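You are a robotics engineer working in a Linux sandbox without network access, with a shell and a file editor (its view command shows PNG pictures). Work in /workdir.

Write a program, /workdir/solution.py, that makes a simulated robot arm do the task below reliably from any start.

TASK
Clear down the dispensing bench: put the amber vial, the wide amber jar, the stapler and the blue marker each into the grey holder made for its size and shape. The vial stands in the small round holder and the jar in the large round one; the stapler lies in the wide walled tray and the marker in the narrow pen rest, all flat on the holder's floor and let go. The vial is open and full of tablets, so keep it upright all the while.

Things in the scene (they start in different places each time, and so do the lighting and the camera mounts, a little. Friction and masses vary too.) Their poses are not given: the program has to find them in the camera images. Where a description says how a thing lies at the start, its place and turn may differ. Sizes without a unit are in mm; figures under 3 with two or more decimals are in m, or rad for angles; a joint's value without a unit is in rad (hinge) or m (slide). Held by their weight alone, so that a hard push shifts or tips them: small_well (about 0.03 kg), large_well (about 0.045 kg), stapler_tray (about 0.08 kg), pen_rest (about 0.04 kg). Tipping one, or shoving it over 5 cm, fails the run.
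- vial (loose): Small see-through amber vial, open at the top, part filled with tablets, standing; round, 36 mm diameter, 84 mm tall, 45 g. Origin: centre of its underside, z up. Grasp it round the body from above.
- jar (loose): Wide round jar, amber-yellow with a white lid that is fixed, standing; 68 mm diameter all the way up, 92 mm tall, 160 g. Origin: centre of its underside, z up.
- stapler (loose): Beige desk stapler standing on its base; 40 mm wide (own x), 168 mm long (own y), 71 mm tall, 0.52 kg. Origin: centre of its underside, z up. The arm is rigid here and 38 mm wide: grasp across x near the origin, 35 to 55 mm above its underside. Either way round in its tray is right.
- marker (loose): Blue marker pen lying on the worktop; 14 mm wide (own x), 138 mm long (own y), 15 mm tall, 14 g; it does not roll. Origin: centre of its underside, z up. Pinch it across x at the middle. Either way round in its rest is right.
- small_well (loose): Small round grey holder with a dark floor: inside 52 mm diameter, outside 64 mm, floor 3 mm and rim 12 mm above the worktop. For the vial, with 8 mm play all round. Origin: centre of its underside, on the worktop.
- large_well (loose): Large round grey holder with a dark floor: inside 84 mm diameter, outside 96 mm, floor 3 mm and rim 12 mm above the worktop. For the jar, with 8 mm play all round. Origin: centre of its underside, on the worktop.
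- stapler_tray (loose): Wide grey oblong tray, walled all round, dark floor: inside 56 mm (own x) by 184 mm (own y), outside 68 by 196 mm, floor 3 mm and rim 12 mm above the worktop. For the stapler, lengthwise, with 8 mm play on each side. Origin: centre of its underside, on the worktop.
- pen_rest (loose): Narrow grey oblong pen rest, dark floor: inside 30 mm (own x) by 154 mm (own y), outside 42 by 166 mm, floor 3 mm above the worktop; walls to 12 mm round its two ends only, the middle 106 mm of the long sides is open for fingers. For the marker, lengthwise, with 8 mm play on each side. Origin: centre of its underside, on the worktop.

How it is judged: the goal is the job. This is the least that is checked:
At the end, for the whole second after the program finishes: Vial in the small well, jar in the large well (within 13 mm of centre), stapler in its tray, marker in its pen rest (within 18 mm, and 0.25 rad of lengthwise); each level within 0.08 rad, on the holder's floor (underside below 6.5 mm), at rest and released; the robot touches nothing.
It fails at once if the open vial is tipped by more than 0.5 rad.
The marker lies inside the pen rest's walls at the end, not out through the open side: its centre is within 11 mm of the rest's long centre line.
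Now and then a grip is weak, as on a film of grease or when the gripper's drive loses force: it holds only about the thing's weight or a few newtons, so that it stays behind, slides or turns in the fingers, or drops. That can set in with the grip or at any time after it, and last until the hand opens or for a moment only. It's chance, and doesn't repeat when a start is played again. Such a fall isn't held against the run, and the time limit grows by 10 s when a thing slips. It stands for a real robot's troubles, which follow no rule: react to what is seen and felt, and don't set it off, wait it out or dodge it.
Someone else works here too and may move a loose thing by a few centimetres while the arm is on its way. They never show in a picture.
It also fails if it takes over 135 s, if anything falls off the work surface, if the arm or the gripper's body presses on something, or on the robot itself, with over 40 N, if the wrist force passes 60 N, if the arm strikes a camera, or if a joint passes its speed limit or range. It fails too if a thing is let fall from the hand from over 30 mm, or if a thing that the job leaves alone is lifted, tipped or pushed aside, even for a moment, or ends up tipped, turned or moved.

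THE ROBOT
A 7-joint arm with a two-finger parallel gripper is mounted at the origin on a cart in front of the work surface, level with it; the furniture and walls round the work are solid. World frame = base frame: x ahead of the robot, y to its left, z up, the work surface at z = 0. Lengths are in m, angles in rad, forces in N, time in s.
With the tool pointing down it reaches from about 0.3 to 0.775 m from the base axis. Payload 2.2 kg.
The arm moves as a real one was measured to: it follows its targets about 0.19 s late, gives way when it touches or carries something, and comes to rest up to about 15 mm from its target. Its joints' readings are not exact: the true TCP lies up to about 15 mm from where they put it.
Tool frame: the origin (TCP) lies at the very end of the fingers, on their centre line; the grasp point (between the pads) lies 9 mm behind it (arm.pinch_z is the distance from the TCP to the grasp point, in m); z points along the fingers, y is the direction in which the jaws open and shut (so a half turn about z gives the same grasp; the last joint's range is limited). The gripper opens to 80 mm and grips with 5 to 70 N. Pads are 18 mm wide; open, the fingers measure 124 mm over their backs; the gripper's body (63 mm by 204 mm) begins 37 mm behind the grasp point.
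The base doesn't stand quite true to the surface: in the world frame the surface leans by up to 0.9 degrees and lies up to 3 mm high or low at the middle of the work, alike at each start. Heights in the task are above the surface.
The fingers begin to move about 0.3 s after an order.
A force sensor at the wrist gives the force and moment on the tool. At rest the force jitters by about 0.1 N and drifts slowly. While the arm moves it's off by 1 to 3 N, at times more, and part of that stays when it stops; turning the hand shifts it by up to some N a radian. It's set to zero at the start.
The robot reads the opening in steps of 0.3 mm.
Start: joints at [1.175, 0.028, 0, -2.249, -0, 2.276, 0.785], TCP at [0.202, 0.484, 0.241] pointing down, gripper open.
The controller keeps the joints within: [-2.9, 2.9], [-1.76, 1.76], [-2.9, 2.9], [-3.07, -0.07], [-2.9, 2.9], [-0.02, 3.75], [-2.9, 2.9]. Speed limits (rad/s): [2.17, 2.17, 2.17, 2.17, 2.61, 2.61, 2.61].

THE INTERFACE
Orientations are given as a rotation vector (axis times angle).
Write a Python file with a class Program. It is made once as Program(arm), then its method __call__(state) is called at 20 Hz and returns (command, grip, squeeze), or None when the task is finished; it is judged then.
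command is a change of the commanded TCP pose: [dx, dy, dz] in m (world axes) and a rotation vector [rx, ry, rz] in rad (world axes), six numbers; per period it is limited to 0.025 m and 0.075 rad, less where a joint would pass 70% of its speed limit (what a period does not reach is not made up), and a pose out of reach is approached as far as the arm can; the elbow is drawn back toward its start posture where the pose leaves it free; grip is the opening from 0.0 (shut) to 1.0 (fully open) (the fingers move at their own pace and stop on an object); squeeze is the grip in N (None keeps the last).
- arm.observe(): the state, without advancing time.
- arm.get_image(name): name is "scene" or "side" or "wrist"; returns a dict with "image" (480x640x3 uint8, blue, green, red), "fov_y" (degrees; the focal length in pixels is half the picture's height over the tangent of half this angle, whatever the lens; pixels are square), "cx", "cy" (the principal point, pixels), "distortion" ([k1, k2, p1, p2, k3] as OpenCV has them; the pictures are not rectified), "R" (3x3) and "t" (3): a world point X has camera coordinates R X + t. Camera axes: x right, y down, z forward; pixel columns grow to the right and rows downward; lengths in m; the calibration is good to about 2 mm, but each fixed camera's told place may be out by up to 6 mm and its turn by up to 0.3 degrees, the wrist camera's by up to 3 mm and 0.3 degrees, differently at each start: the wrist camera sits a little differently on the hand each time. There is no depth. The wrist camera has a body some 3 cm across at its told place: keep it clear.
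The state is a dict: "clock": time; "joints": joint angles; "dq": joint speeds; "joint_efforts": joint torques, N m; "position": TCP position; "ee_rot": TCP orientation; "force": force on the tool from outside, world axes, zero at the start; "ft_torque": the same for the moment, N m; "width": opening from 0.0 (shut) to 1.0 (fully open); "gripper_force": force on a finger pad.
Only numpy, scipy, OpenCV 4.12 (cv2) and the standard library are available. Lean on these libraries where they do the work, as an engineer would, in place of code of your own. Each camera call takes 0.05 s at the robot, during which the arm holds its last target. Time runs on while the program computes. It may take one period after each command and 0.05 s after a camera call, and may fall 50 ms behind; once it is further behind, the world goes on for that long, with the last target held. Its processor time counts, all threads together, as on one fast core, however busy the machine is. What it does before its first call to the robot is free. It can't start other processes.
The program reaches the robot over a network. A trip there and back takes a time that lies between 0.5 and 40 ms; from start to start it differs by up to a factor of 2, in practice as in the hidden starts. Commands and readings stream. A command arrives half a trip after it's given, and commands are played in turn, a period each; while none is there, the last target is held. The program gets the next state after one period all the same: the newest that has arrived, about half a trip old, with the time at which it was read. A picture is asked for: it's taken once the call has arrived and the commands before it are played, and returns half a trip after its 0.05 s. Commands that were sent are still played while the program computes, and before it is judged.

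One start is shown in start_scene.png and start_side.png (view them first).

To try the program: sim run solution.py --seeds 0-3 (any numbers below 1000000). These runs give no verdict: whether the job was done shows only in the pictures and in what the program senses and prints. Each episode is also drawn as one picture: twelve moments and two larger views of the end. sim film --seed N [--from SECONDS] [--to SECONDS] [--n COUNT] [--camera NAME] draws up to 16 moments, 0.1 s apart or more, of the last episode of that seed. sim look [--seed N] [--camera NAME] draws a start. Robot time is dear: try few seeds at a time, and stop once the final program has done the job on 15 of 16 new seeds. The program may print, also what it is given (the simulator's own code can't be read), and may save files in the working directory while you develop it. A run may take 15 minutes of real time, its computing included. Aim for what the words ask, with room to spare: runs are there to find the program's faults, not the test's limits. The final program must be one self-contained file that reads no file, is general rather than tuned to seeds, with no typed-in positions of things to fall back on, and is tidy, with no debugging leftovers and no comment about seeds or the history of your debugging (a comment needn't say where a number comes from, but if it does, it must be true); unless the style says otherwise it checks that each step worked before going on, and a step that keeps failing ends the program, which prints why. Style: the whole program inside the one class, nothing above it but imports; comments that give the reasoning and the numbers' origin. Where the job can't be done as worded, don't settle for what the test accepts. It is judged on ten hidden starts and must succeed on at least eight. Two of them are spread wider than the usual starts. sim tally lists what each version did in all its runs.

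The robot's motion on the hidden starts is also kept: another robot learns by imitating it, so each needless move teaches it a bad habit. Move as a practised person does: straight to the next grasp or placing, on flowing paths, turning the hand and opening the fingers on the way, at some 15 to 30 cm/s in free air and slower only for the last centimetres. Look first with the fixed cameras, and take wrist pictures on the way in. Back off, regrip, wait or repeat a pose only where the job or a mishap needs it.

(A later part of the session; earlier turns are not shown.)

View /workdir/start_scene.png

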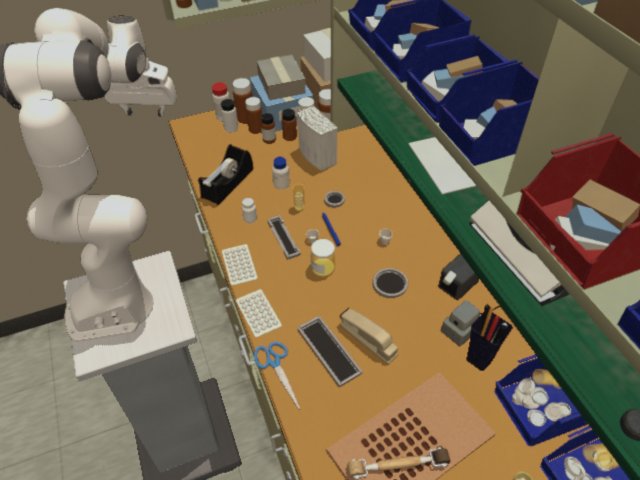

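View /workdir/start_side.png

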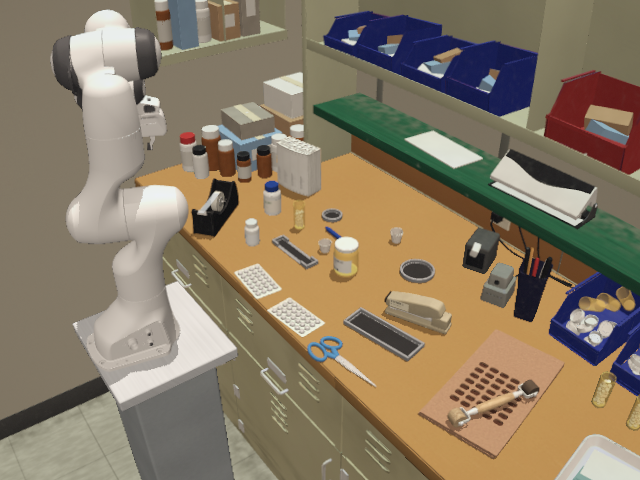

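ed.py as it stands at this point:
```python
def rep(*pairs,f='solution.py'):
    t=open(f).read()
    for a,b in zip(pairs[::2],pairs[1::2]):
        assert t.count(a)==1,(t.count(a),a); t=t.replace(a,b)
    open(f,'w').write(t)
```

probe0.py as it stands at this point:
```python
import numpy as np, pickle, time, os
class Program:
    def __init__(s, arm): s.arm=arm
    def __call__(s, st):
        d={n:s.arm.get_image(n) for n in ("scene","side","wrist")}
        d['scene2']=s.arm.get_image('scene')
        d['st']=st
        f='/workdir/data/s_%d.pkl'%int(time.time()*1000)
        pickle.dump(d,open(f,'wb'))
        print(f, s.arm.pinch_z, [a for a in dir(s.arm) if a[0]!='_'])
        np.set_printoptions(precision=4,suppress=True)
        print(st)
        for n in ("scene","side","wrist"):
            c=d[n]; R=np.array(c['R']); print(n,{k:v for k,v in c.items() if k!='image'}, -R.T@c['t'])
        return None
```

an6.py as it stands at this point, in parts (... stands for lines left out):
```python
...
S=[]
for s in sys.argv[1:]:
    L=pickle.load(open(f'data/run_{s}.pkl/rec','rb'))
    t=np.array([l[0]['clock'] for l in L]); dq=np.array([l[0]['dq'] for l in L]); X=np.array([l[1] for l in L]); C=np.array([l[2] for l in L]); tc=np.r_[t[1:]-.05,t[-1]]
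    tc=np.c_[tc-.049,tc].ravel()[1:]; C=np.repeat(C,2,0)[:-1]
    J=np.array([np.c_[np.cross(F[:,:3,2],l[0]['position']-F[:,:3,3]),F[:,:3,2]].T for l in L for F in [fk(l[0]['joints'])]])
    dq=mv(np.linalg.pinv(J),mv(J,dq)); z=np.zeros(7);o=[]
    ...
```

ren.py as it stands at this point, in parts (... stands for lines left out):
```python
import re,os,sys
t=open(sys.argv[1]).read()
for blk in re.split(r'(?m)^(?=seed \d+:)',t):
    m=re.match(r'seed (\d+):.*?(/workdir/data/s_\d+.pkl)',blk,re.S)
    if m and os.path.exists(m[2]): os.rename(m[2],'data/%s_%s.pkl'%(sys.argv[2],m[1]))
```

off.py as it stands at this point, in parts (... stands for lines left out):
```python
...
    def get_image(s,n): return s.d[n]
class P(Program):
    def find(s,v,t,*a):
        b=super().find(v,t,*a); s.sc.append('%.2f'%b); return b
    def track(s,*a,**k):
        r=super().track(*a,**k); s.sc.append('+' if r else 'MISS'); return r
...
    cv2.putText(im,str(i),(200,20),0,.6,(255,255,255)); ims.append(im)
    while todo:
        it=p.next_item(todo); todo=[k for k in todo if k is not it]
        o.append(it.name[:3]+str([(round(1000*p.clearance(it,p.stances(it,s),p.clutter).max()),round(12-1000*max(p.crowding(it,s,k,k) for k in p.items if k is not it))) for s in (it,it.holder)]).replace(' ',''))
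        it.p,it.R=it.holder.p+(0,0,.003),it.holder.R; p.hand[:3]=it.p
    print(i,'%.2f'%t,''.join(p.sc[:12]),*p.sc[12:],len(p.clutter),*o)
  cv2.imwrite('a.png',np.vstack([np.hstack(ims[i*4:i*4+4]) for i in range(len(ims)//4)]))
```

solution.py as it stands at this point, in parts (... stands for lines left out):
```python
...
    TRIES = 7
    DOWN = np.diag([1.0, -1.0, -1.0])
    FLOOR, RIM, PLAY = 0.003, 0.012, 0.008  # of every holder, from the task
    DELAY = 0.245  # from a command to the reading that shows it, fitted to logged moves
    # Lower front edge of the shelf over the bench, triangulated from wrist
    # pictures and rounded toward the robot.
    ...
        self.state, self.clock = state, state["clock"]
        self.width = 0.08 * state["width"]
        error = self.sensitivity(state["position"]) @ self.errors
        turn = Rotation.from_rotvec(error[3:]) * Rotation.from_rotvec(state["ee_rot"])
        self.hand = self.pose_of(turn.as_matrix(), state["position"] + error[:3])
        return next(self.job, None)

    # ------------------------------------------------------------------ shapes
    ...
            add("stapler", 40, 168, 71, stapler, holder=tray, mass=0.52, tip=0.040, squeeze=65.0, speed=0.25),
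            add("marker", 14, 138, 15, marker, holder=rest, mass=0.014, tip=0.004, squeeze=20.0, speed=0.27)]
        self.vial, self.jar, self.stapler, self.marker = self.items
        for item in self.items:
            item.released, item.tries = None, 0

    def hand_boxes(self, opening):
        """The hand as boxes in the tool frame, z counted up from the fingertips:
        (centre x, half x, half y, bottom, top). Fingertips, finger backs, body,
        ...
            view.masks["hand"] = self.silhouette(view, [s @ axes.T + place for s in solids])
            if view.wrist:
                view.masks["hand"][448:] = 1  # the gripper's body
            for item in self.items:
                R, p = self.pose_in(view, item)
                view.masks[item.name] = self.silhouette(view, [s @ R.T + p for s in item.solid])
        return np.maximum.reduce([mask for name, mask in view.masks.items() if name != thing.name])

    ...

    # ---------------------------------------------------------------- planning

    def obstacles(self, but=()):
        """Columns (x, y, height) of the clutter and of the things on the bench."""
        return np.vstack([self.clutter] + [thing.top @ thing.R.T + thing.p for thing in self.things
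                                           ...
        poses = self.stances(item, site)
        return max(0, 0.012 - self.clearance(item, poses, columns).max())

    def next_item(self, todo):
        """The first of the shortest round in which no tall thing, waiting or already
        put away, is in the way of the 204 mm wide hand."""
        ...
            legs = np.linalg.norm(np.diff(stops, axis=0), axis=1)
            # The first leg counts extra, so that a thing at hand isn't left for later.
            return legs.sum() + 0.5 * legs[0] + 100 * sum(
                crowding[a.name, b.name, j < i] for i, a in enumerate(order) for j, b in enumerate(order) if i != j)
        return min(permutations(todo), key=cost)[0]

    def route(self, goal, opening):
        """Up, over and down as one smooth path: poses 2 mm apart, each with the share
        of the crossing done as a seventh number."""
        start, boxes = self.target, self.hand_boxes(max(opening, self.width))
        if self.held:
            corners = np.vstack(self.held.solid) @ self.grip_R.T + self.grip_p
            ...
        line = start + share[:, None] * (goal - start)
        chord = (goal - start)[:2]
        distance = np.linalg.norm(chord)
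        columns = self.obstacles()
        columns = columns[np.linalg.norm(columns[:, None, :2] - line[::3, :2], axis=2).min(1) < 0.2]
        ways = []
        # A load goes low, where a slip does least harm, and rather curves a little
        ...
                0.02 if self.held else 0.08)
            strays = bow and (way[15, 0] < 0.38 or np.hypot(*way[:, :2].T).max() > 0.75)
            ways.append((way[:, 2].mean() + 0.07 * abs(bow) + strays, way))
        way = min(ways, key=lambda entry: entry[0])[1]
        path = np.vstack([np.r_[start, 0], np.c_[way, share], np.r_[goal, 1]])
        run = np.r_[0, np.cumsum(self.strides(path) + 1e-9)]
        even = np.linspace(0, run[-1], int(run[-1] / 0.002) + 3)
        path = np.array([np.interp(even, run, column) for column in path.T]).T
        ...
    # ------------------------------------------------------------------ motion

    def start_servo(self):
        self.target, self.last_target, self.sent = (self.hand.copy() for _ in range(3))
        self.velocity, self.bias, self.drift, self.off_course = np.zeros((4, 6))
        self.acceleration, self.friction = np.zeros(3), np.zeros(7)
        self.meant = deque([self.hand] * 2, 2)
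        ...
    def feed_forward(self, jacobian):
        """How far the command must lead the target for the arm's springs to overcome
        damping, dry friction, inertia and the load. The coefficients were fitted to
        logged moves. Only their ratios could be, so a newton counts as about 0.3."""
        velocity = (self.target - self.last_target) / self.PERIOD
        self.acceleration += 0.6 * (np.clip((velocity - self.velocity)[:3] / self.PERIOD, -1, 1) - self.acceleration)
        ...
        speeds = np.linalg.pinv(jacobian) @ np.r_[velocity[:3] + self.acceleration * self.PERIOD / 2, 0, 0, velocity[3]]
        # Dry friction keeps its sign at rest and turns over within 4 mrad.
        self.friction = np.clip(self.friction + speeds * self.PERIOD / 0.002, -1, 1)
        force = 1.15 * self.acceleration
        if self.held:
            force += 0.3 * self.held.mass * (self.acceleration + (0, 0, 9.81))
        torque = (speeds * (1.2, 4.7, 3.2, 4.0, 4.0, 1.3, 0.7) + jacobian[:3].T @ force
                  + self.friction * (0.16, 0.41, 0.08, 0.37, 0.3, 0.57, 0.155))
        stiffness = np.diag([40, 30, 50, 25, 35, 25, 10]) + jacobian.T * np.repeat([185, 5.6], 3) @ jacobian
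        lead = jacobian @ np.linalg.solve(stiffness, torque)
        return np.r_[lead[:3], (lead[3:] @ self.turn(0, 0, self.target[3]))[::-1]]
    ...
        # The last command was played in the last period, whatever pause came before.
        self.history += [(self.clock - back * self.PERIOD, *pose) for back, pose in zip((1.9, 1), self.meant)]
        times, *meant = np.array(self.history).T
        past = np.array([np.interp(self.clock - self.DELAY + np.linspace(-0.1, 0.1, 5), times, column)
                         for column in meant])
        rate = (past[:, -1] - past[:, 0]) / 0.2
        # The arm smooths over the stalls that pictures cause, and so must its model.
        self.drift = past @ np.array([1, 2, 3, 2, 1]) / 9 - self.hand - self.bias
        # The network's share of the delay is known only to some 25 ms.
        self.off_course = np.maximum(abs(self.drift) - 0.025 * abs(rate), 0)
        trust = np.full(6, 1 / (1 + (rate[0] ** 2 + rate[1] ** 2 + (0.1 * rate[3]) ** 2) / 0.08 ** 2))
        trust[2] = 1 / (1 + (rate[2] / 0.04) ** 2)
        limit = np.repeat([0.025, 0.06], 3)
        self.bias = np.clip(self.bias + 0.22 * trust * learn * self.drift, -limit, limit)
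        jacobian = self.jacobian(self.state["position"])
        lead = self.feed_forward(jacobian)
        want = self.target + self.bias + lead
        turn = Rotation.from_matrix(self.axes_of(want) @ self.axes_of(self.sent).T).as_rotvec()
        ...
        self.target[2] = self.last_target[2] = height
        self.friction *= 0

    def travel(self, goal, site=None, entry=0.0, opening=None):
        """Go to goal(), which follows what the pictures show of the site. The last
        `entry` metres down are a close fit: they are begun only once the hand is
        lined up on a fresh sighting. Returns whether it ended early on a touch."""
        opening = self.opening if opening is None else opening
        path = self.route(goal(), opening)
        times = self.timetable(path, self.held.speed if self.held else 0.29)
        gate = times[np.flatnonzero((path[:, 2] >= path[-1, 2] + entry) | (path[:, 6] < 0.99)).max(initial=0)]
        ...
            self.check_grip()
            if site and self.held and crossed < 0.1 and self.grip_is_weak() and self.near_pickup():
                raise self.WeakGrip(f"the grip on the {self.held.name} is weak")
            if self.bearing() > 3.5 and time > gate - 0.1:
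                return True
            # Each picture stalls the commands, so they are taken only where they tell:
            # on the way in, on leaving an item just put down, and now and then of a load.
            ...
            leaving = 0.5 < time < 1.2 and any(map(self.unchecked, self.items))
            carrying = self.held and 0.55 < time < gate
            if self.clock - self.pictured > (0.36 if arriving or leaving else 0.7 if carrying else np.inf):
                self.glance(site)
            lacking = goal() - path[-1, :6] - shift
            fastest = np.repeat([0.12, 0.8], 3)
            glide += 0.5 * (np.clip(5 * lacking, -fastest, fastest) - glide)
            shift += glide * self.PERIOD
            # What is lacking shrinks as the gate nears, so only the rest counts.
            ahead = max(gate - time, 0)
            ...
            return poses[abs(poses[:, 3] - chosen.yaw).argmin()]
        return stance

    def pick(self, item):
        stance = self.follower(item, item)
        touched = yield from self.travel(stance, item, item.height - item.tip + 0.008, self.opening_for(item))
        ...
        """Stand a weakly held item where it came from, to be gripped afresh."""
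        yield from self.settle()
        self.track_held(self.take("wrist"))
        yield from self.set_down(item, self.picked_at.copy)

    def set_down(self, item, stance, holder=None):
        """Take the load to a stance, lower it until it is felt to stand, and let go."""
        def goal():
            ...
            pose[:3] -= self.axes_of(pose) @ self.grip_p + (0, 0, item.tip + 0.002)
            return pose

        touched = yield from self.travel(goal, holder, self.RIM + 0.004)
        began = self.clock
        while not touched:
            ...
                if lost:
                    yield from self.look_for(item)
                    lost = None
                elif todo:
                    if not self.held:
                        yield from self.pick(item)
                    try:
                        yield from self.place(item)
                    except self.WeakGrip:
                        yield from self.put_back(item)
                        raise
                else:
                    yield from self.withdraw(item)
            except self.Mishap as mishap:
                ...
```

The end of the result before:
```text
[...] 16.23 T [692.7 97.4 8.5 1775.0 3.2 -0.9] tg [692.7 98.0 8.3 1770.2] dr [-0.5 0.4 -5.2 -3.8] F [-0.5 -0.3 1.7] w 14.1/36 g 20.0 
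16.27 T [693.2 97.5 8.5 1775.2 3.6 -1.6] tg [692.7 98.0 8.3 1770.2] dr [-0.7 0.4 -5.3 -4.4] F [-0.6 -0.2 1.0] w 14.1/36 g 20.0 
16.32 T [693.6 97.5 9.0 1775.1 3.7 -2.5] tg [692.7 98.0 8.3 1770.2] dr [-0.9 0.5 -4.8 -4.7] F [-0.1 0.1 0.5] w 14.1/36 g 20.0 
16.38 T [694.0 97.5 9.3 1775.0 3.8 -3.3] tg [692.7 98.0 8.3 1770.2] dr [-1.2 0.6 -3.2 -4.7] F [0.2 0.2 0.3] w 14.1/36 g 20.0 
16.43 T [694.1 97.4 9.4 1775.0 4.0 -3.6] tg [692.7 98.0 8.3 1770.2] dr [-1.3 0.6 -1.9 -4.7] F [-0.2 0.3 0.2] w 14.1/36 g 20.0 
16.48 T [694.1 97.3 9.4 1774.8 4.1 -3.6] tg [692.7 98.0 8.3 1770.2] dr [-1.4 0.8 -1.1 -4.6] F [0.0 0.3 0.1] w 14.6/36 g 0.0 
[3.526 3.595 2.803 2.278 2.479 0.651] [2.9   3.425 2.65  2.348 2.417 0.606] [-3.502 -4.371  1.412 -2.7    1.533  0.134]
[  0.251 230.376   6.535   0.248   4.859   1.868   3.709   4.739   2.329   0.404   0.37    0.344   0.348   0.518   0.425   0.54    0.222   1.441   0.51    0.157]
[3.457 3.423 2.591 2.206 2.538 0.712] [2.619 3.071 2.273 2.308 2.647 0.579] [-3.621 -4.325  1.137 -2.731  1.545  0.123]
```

```bash
cd /workdir; python3 - <<'E'
from ed import rep
rep("; tc=np.r_[t[1:]-.05,t[-1]]","; tc=np.r_[t[1:]-.05,t[-1]]\n    X0=X[0]; X=np.array([np.r_[l[0]['position'],(Ro.from_rotvec(l[0]['ee_rot'])*Ro.from_euler('x',np.pi)).as_euler('ZYX')] for l in L]); C=C-C[0]+X[0]",f='an6.py')
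E
cat >> an6.py <<'E'
rest=(np.linalg.norm(V[:,:3],axis=1)<.005)&(Fz==0); dn=slow&(V[:,2]<-.02)&(Fz==0); up=slow&(V[:,2]>.02)
for y in (x0,x): print('rest',f(y)[rest].mean(0),'down',f(y)[dn].mean(0),'up',f(y)[up].mean(0),'fast',2*f(y)[~slow].mean(0))
E
python3 an6.py 23 0 9 17
```

```text
[2.728 2.152 2.617 1.175 1.091 1.172] [2.27  2.525 2.337 1.375 1.385 1.105] [-1.695  4.91   0.236 -0.574 -0.2   -0.351]
[  0.252 203.529   3.22    2.486   4.398   3.389   3.726   3.079   1.058   0.51    0.061   0.415   0.34    0.515   0.482   0.629   0.168   1.022   0.523   0.149]
[2.475 2.069 2.366 1.127 1.087 1.202] [2.123 2.41  1.823 1.356 1.491 1.122] [-2.114  4.951 -0.002 -0.541 -0.055 -0.396]
rest [-1.534  5.922  1.315 -0.598  0.005 -0.316] down [-0.843  6.676 -0.037 -0.384 -0.37  -0.363] up [-5.251  6.179  0.526 -0.695 -0.033 -0.585] fast [-3.218  6.201 -0.364 -0.886 -0.146 -0.55 ]
rest [-2.216  5.828  1.211 -0.552  0.223 -0.374] down [-1.378  6.452  0.165 -0.418 -0.076 -0.416] up [-5.269  6.171  0.068 -0.594 -0.222 -0.675] fast [-3.54   6.681 -0.971 -0.893 -0.013 -0.543]
```

```bash
cd /workdir; sed -i 's/C=C-C\[0\]+X\[0\]/C=C-X0+X[0]/' an6.py; python3 an6.py 23 0 9 17
```

```text
[2.706 1.751 2.585 1.023 0.93  0.606] [2.268 2.287 2.318 0.983 1.212 0.546] [-0.759  0.288  1.098  0.197  0.143 -0.13 ]
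[  0.251 213.503   4.232   1.117   4.706   2.855   3.581   3.537   1.173   0.492   0.139   0.395   0.215   0.601   0.459   0.626   0.166   1.217   0.548   0.148]
[2.512 1.674 2.329 0.95  0.915 0.667] [1.887 1.906 1.859 0.967 1.378 0.486] [-1.221  0.294  0.819  0.224  0.268 -0.146]
rest [-0.366  0.165  2.393  0.385  0.397 -0.054] down [ 0.33   0.864  1.028  0.56   0.134 -0.046] up [-4.076  0.378  1.594  0.234  0.471 -0.28 ] fast [-2.047  0.45   0.716  0.12   0.166 -0.293]
rest [-1.143  0.147  2.204  0.42   0.563 -0.082] down [-0.365  0.793  1.15   0.534  0.395 -0.045] up [-4.289  0.362  1.073  0.307  0.298 -0.34 ] fast [-2.177  0.514  0.159  0.132  0.302 -0.264]
```

```bash
cd /workdir; cat >> an6.py <<'E'
def g(x):
    Km=np.diag(x[20:27])+JT@(np.repeat(x[1:3],3)[:,None]*J); F=x[17]*mv(J,ddq)[:,:3]; F[:,2]-=x[18]*Fz
    return (E(x[0],x[19])-mv(J@np.linalg.inv(Km),x[3:10]*dq+x[10:17]*s+mv(JT[:,:,:3],F)+x[27:34]-1))*W
x0=np.r_[x,40,30,50,25,35,25,10,[1]*7]
r=least_squares(lambda x:np.r_[g(x0*np.exp(x)).ravel(),8*x],0*x0,loss='soft_l1'); y=x0*np.exp(r.x); print(y);print(g(y)[slow].std(0),g(y)[~slow].std(0)*2)
n=1100; e=(f(x)/W)[:n]; e2=(g(y)/W)[:n]
plot(np.arange(n),[[e[:,k]/.01,V[:n,k]/.3,e2[:,k]/.01,(X[:n,k]-X[:,k].mean())/.3] for k in range(3)]+[[s[:n,1]*.9,s[:n,3]*.8,s[:n,5]*.7,Fz[:n]/7]],h=300)
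E
python3 an6.py 23 0 9 17 | tail -3
```

View /workdir/a.png

```text
[  0.253 334.476   3.745   1.088   7.134   2.471   0.983   2.724   1.226   0.186   0.197   1.147   0.238   0.488   0.399   1.154   0.067   1.515   0.829   0.154  41.07   61.39   43.881   0.536
  27.911  52.499   2.733   1.065   0.535   1.086   0.916   1.088   0.772   1.007]
[1.955 1.635 2.387 0.932 0.882 0.606] [1.648 1.891 1.788 0.83  0.949 0.431]
```

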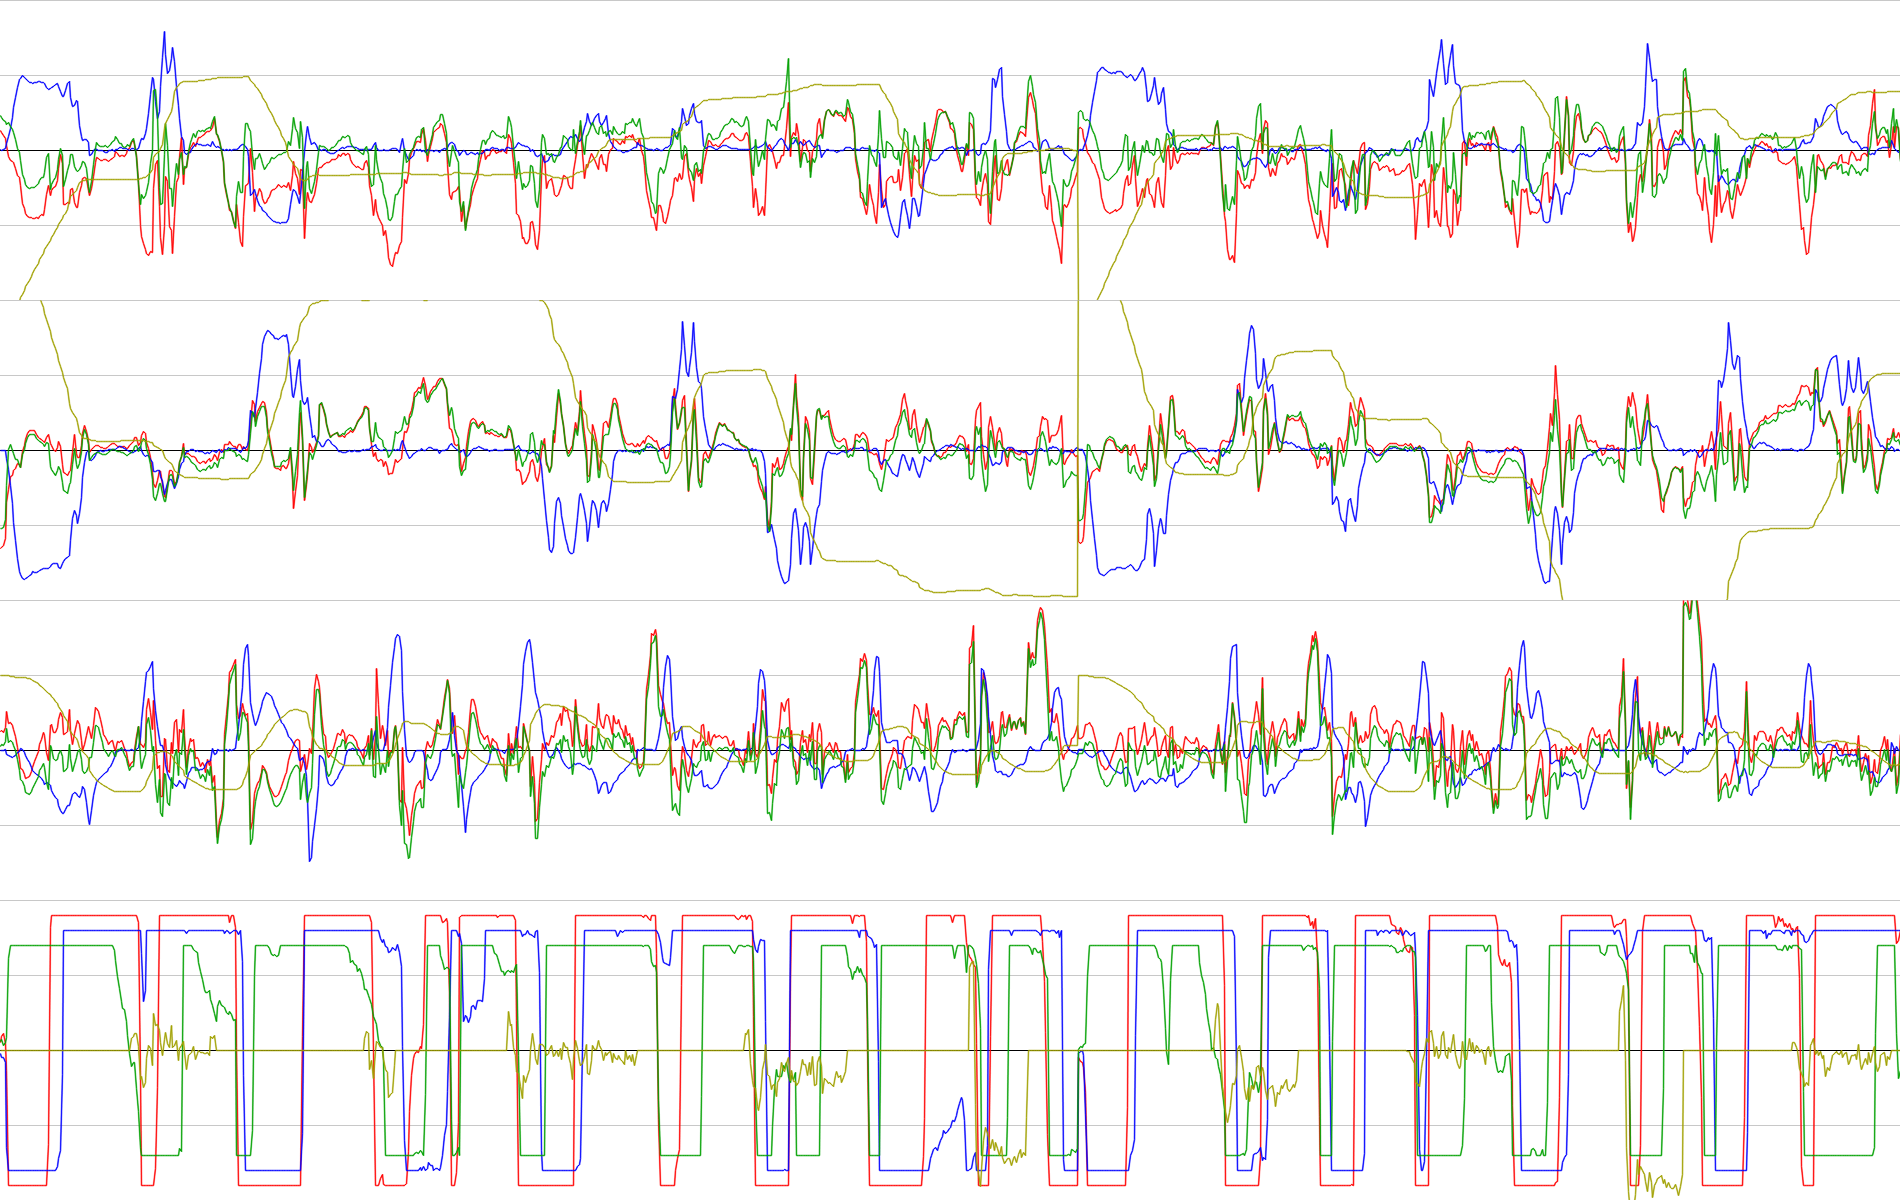

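```bash
cd /workdir; python3 - <<'E'
from ed import rep
rep('''        turn = Rotation.from_rotvec(error[3:]) * Rotation.from_rotvec(state["ee_rot"])
        self.hand = self.pose_of(turn.as_matrix(), state["position"] + error[:3])
''','''        axes = self.turn(*state["ee_rot"])
        self.hand = self.pose_of(self.turn(*error[3:]) @ axes, state["position"] + error[:3])
        self.misreading = self.pose_of(axes, state["position"]) - self.hand
''',
'''        self.target, self.last_target, self.sent = (self.hand.copy() for _ in range(3))
''','''        self.target, self.last_target = self.hand.copy(), self.hand.copy()
        self.sent = self.hand + self.misreading
''','lead = self.feed_forward(jacobian)','lead = self.feed_forward(jacobian) + self.misreading',
'about 0.3."""','about 0.5."""','force += 0.3 *','force += 0.5 *','1.15 * self.acc','1.2 * self.acc',
'(1.2, 4.7, 3.2, 4.0, 4.0, 1.3, 0.7)','(1.1, 4.7, 2.9, 3.6, 3.5, 1.2, 0.5)','(0.16, 0.41, 0.08, 0.37, 0.3, 0.57, 0.155)','(0.14, 0.41, 0.18, 0.52, 0.4, 0.61, 0.16)','[185, 5.6]','[205, 4.6]','DELAY = 0.245','DELAY = 0.25',
'np.linspace(-0.1, 0.1, 5)','np.linspace(-0.14, 0.14, 5)','past[:, 0]) / 0.2','past[:, 0]) / 0.28',
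'trust[2] = 1 / (1 + (rate[2] / 0.04) ** 2)','trust[2] = 1 / (1 + rate[:3] @ rate[:3] / 0.04 ** 2)',
'''    def route(self, goal, opening):
        """Up, over and down as one smooth path: poses 2 mm apart, each with the share
        of the crossing done as a seventh number."""
''','''    def crossing(self, goal, opening):
        """Poses from above the hand to above the goal that clear all between, each with
        the share of the crossing done as a seventh number."""
''',
'''        way = min(ways, key=lambda entry: entry[0])[1]
        path = np.vstack([np.r_[start, 0], np.c_[way, share], np.r_[goal, 1]])
''','''        return np.c_[min(ways, key=lambda entry: entry[0])[1], share]

    def route(self, goal, crossing):
        """Up, over and down as one smooth path, in steps of 2 mm."""
        path = np.vstack([np.r_[self.target, 0], *crossing, np.r_[goal, 1]])
''',
'def travel(self, goal, site=None, entry=0.0, opening=None):','def travel(self, goal, site=None, entry=0.0, opening=None, direct=False):',
'path = self.route(goal(), opening)','path = self.route(goal(), [] if direct else self.crossing(goal(), opening))',
'self.travel(goal, holder, self.RIM + 0.004)','self.travel(goal, holder, self.RIM + 0.004, direct=direct)',
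'def set_down(self, item, stance, holder=None):','def set_down(self, item, stance, holder=None, direct=False):',
'self.picked_at.copy)','self.picked_at.copy, direct=True)',
'''        columns = self.obstacles()
''','''        # What still waits on the bench may have been moved unseen, so it gets 3 cm more.
        columns = np.vstack([self.obstacles()] + [
            item.top[::2] @ item.R.T + item.p + 0.03 * np.array(side) for item in self.waiting()
            for side in ((1, 0, 0), (0, 1, 0), (-1, 0, 0), (0, -1, 0))])
''',
'''    def obstacles(self''','''    def waiting(self):
        return [item for item in self.items if item is not self.held and item.released is None]

    def obstacles(self''',
'''        for item in self.items:
            if view.wrist and item is not target and self.unchecked(item):
                self.track(view, item, search=0.02)
''','''        for item in self.items if view.wrist else ():
            if self.unchecked(item):
                self.track(view, item, search=0.02)
        for item in self.waiting() if view.wrist else ():
            # A bystander counts only when in plain view, above the fingers.
            if item is not target and (abs(self.project(view, item.p + (0, 0, item.height)) - (320, 185)) < (270, 140)).all():
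                self.track(view, item, search=0.055)
''',
'''            if self.bearing() > 3.5 and time > gate - 0.1:
''','''            if self.bearing() > 3.5 and crossed > 0.97:
''',
'''                self.glance(site)
''','''                self.glance(site)
                blocker = site and self.blocker(self.held or site, [site])
                if blocker and not self.held:
                    raise self.Mishap(f"the {blocker.name} is in the way")
''',
'''    def next_item(''','''    def blocker(self, item, sites):
        """Another item that leaves the hand under 3 mm at one of these sites, if any."""
        return next((other for other in self.items for site in sites if other is not item
                     and self.crowding(item, site, other, other) > 0.009), None)

    def parking_spot(self, item, avoid):
        """The nearest free spot that is out of the hand's reach from some sites."""
        spots = self.lattice(np.arange(0.4, 0.69, 0.02), np.arange(-0.42, 0.3, 0.02), [0.0]).reshape(-1, 3)
        for site in avoid:
            spots = spots[self.outside(item, site.p - spots + item.p) > 0.125]
        columns = self.obstacles(but=[item])
        for spot in sorted(spots, key=lambda spot: np.linalg.norm(spot - item.p)):
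            if self.outside(item, columns - spot + item.p).min() > 0.025:
                return SimpleNamespace(p=spot, R=item.R)
        raise self.Mishap(f"there is nowhere to stand the {item.name} aside")

    def next_item(''',
'''                crowding[a.name, b.name, j < i] for i''','''                crowding[a.name, b.name, j < i] * (1 + (j < i)) for i''',
'''                elif todo:
                    if not self.held:
                        yield from self.pick(item)
                    try:
                        yield from self.place(item)
                    except self.WeakGrip:
                        yield from self.put_back(item)
                        raise
''','''                elif todo or self.held:
                    yield from self.put_away(item)
''',
'''    def pick(self''','''    def put_away(self, item):
        if not self.held:
            yield from self.pick(item)
        try:
            yield from self.place(item)
        except self.WeakGrip:
            yield from self.put_back(item)
            raise

    def stand_aside(self, item, avoid):
        """For when no order of work leaves the hand room beside this item."""
        spot = self.parking_spot(item, avoid)
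        yield from self.pick(item)
        yield from self.set_down(item, self.follower(item, spot))

    def pick(self''',
'''            try:
                if lost:''','''            sites = [item, item.holder]
            blocker = todo and not (self.held or lost) and self.blocker(item, sites)
            try:
                if blocker:
                    item = blocker
                    yield from self.stand_aside(item, sites)
                elif lost:''')
E
sim run probe0.py --seeds 24-71 > out0.txt; python3 - <<'E'
import re,os
t=open('out0.txt').read()
for m in re.finditer(r'seed (\d+):.*?(/workdir/data/s_\d+.pkl)',t,re.S): os.rename(m[2],'data/start_%s.pkl'%m[1])
from ed import rep
rep("""b=super().find(v,t,*a); s.sc.append('%.2f'%b)""","""import copy
        super().find(v,t,*a)
        try: b2=super().find(v,t,[*(a[0] if a else []),copy.copy(t)])
        except s.Mishap: b2=0
        b=super().find(v,t,*a); s.sc.append(' %d/%d'%(b*100,b2*100))""","''.join(p.sc[:12]),*p.sc[12:],len(p.clutter),*o","''.join(p.sc),*o",
"""str([(round(1000*p.clearance(it,p.stances(it,s),p.clutter).max()),round(12-1000*max(p.crowding(it,s,k,k) for k in p.items if k is not it))) for s in (it,it.holder)]).replace(' ','')""","""str(round(12-1000*max(p.crowding(it,s,k,k) for k in p.items if k is not it for s in (it,it.holder))))""",f='off.py')
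E
export OPENBLAS_NUM_THREADS=1; python3 off.py 24 48; cp a.png b.png;  python3 off.py 48 72
```

View /workdir/b.png

View /workdir/a.png

```text
24 2.10  83/0 66/31 83/55++ 82/55++ 71/51++ 57/42++ 90/34 71/42 jar12 sta12 via12 mar12
25 2.83  65/20 58/31 82/51++ 83/52++ 77/50++ 81/43++ 76/32 87/53 via12 jar12 mar12 sta12
26 2.48  91/20 69/30 84/52++ 77/54++ 65/51++ 75/42++ 82/32 95/65 mar12 jar12 via12 sta12
27 2.73  92/23 74/33 79/54++ 76/54++ 67/52++ 75/44++ 76/33 92/64 sta12 via12 mar12 jar12
28 2.63  85/18 60/31 83/51++ 81/53++ 74/52++ 70/43++ 85/32 91/68 via12 sta12 jar12 mar12
29 2.76  84/26 80/29 78/51++ 59/54++ 68/51++ 79/43++ 77/31 97/73 via12 sta12 mar12 jar12
30 2.80  93/33 76/36 77/51++ 74/53++ 70/54++ 74/49++ 80/33 103/71 via12 mar12 jar12 sta12
31 2.60  82/0 62/30 84/49++ 83/54++ 77/56++ 80/42++ 77/34 76/50 jar12 mar12 via12 sta12
32 2.72  60/0 56/32 77/52++ 84/54++ 74/49++ 78/42++ 81/32 78/58 jar12 mar12 via12 sta12
33 2.89  72/24 70/31 81/53++ 86/51++ 74/52++ 70/44++ 84/31 102/75 sta12 via12 jar12 mar12
34 2.71  84/18 66/32 86/49++ 79/52++ 74/50++ 73/42++ 49/26 85/47 jar12 mar12 via12 sta12
35 2.72  83/20 76/41 79/52++ 84/53++ 72/49++ 75/42++ 83/31 89/62 via12 jar12 mar-16 sta12
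36 2.65  83/16 72/31 83/51++ 78/54++ 76/50++ 74/42++ 75/30 82/57 via12 mar12 sta12 jar12
37 2.80  87/17 72/32 82/52++ 80/54++ 76/48++ 71/42++ 78/30 79/56 sta12 jar12 mar12 via12
38 2.66  64/0 59/31 74/51++ 79/55++ 73/49++ 81/43++ 77/32 58/46 via12 mar12 jar12 sta12
39 2.69  87/16 77/46 82/49++ 78/52++ 74/48++ 75/41++ 56/28 85/60 via12 mar12 jar12 sta12
40 2.59  81/17 60/30 75/47++ 81/54++ 71/50++ 78/43++ 83/32 76/48 jar12 via12 mar12 sta12
41 2.67  72/17 76/37 82/51++ 81/53++ 75/50++ 61/41++ 77/27 79/51 via12 mar12 jar12 sta12
42 2.55  72/18 73/32 81/49++ 78/55++ 72/51++ 81/42++ 87/33 88/63 via12 jar12 mar12 sta12
43 2.63  76/18 64/31 72/37++ 76/52++ 67/44++ 67/42++ 77/29 92/71 sta12 mar12 jar12 via12
44 2.61  85/20 73/30 85/47++ 79/51++ 81/51++ 54/46+MISS 75/30 95/65 jar12 sta12 via12 mar12
45 2.64  69/22 75/33 84/55++ 82/49++ 76/51++ 79/43++ 82/32 66/50 via12 sta-1 jar12 mar12
46 2.73  63/22 76/30 76/46++ 76/53++ 71/47++ 74/42++ 67/29 88/59 via12 sta12 jar12 mar12
47 2.71  80/18 65/32 79/54++ 81/54++ 69/51++ 73/43++ 75/32 87/57 jar12 sta12 via12 mar12
48 2.82  64/15 67/29 80/41++ 79/54++ 72/46++ 69/43++ 75/30 86/58 via12 mar12 jar12 sta12
49 2.74  84/19 66/30 66/45++ 77/51++ 69/49++ 75/42++ 76/30 79/59 mar12 sta12 via12 jar12
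50 2.65  69/15 78/31 80/53++ 78/54++ 76/51++ 80/42++ 75/28 66/43 jar12 via12 sta12 mar12
51 2.75  67/16 72/31 85/52++ 75/53++ 70/44++ 74/41++ 72/29 78/59 jar12 mar12 via12 sta12
52 2.64  92/27 73/37 82/53++ 89/54++ 81/52++ 78/43++ 83/32 102/75 via12 sta12 jar12 mar12
53 2.73  70/24 69/29 81/49++ 79/54++ 75/52++ 79/44++ 79/34 96/71 via12 mar12 jar12 sta12
54 2.91  88/21 66/31 80/52++ 54/51MISSMISS 79/43++ 81/52++ 82/32 90/63 jar12 mar12 via12 sta12
55 2.74  78/21 63/31 81/52++ 71/54++ 66/48++ 42/41+MISS 66/28 82/51 jar12 mar12 via12 sta12
56 2.43  82/23 69/30 78/50++ 85/53++ 81/53++ 75/48++ 87/33 102/67 via12 jar12 mar12 sta12
57 2.52  60/24 52/31 76/51++ 78/54++ 73/51++ 74/42++ 88/31 89/55 mar12 via12 jar12 sta12
58 2.61  95/33 87/34 84/56++ 82/54++ 84/52++ 83/44++ 77/30 104/75 jar12 mar12 sta5 via12
59 2.74  87/23 60/31 73/51++ 77/54++ 66/51++ 68/43++ 84/32 89/55 jar12 mar12 sta12 via12
60 2.48  84/18 75/39 79/51++ 76/54++ 67/51++ 74/43++ 76/29 89/64 jar12 sta12 via12 mar12
61 2.63  77/15 65/28 76/48++ 76/54++ 71/50++ 75/42++ 76/31 73/52 jar12 mar12 sta12 via12
62 2.51  69/15 75/30 76/52++ 77/53++ 70/50++ 76/43++ 84/32 89/60 jar12 via12 sta12 mar12
63 2.50  90/28 82/38 78/54++ 82/53++ 71/53++ 71/47++ 85/32 103/73 sta12 via12 jar12 mar12
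64 2.51  65/17 59/32 79/54++ 80/55++ 74/50++ 73/42++ 79/30 79/45 jar12 sta12 mar12 via12
65 2.49  72/34 89/45 71/41++ 73/53++ 67/54++ 50/42MISSMISS 77/31 107/71 jar12 mar12 via12 sta12
66 2.76  73/15 67/30 76/52++ 78/53++ 71/48++ 72/41++ 76/29 74/45 mar12 jar12 via12 sta12
67 2.73  84/17 72/31 86/55++ 78/53++ 76/50++ 80/43++ 73/28 88/61 via12 jar12 mar12 sta12
68 2.76  72/24 68/32 85/54++ 77/54++ 76/53++ 88/47++ 79/31 95/54 jar12 sta12 via12 mar12
69 2.61  84/17 70/32 79/47++ 77/54++ 72/50++ 69/41++ 79/30 57/36 via12 sta12 mar12 jar12
70 2.76  75/28 74/32 84/49++ 82/54++ 79/51++ 80/43++ 86/32 96/67 via12 sta12 mar12 jar12
71 2.69  89/22 77/34 76/51++ 78/54++ 70/52++ 43/42MISSMISS 71/28 90/67 mar12 jar12 sta12 via12
```

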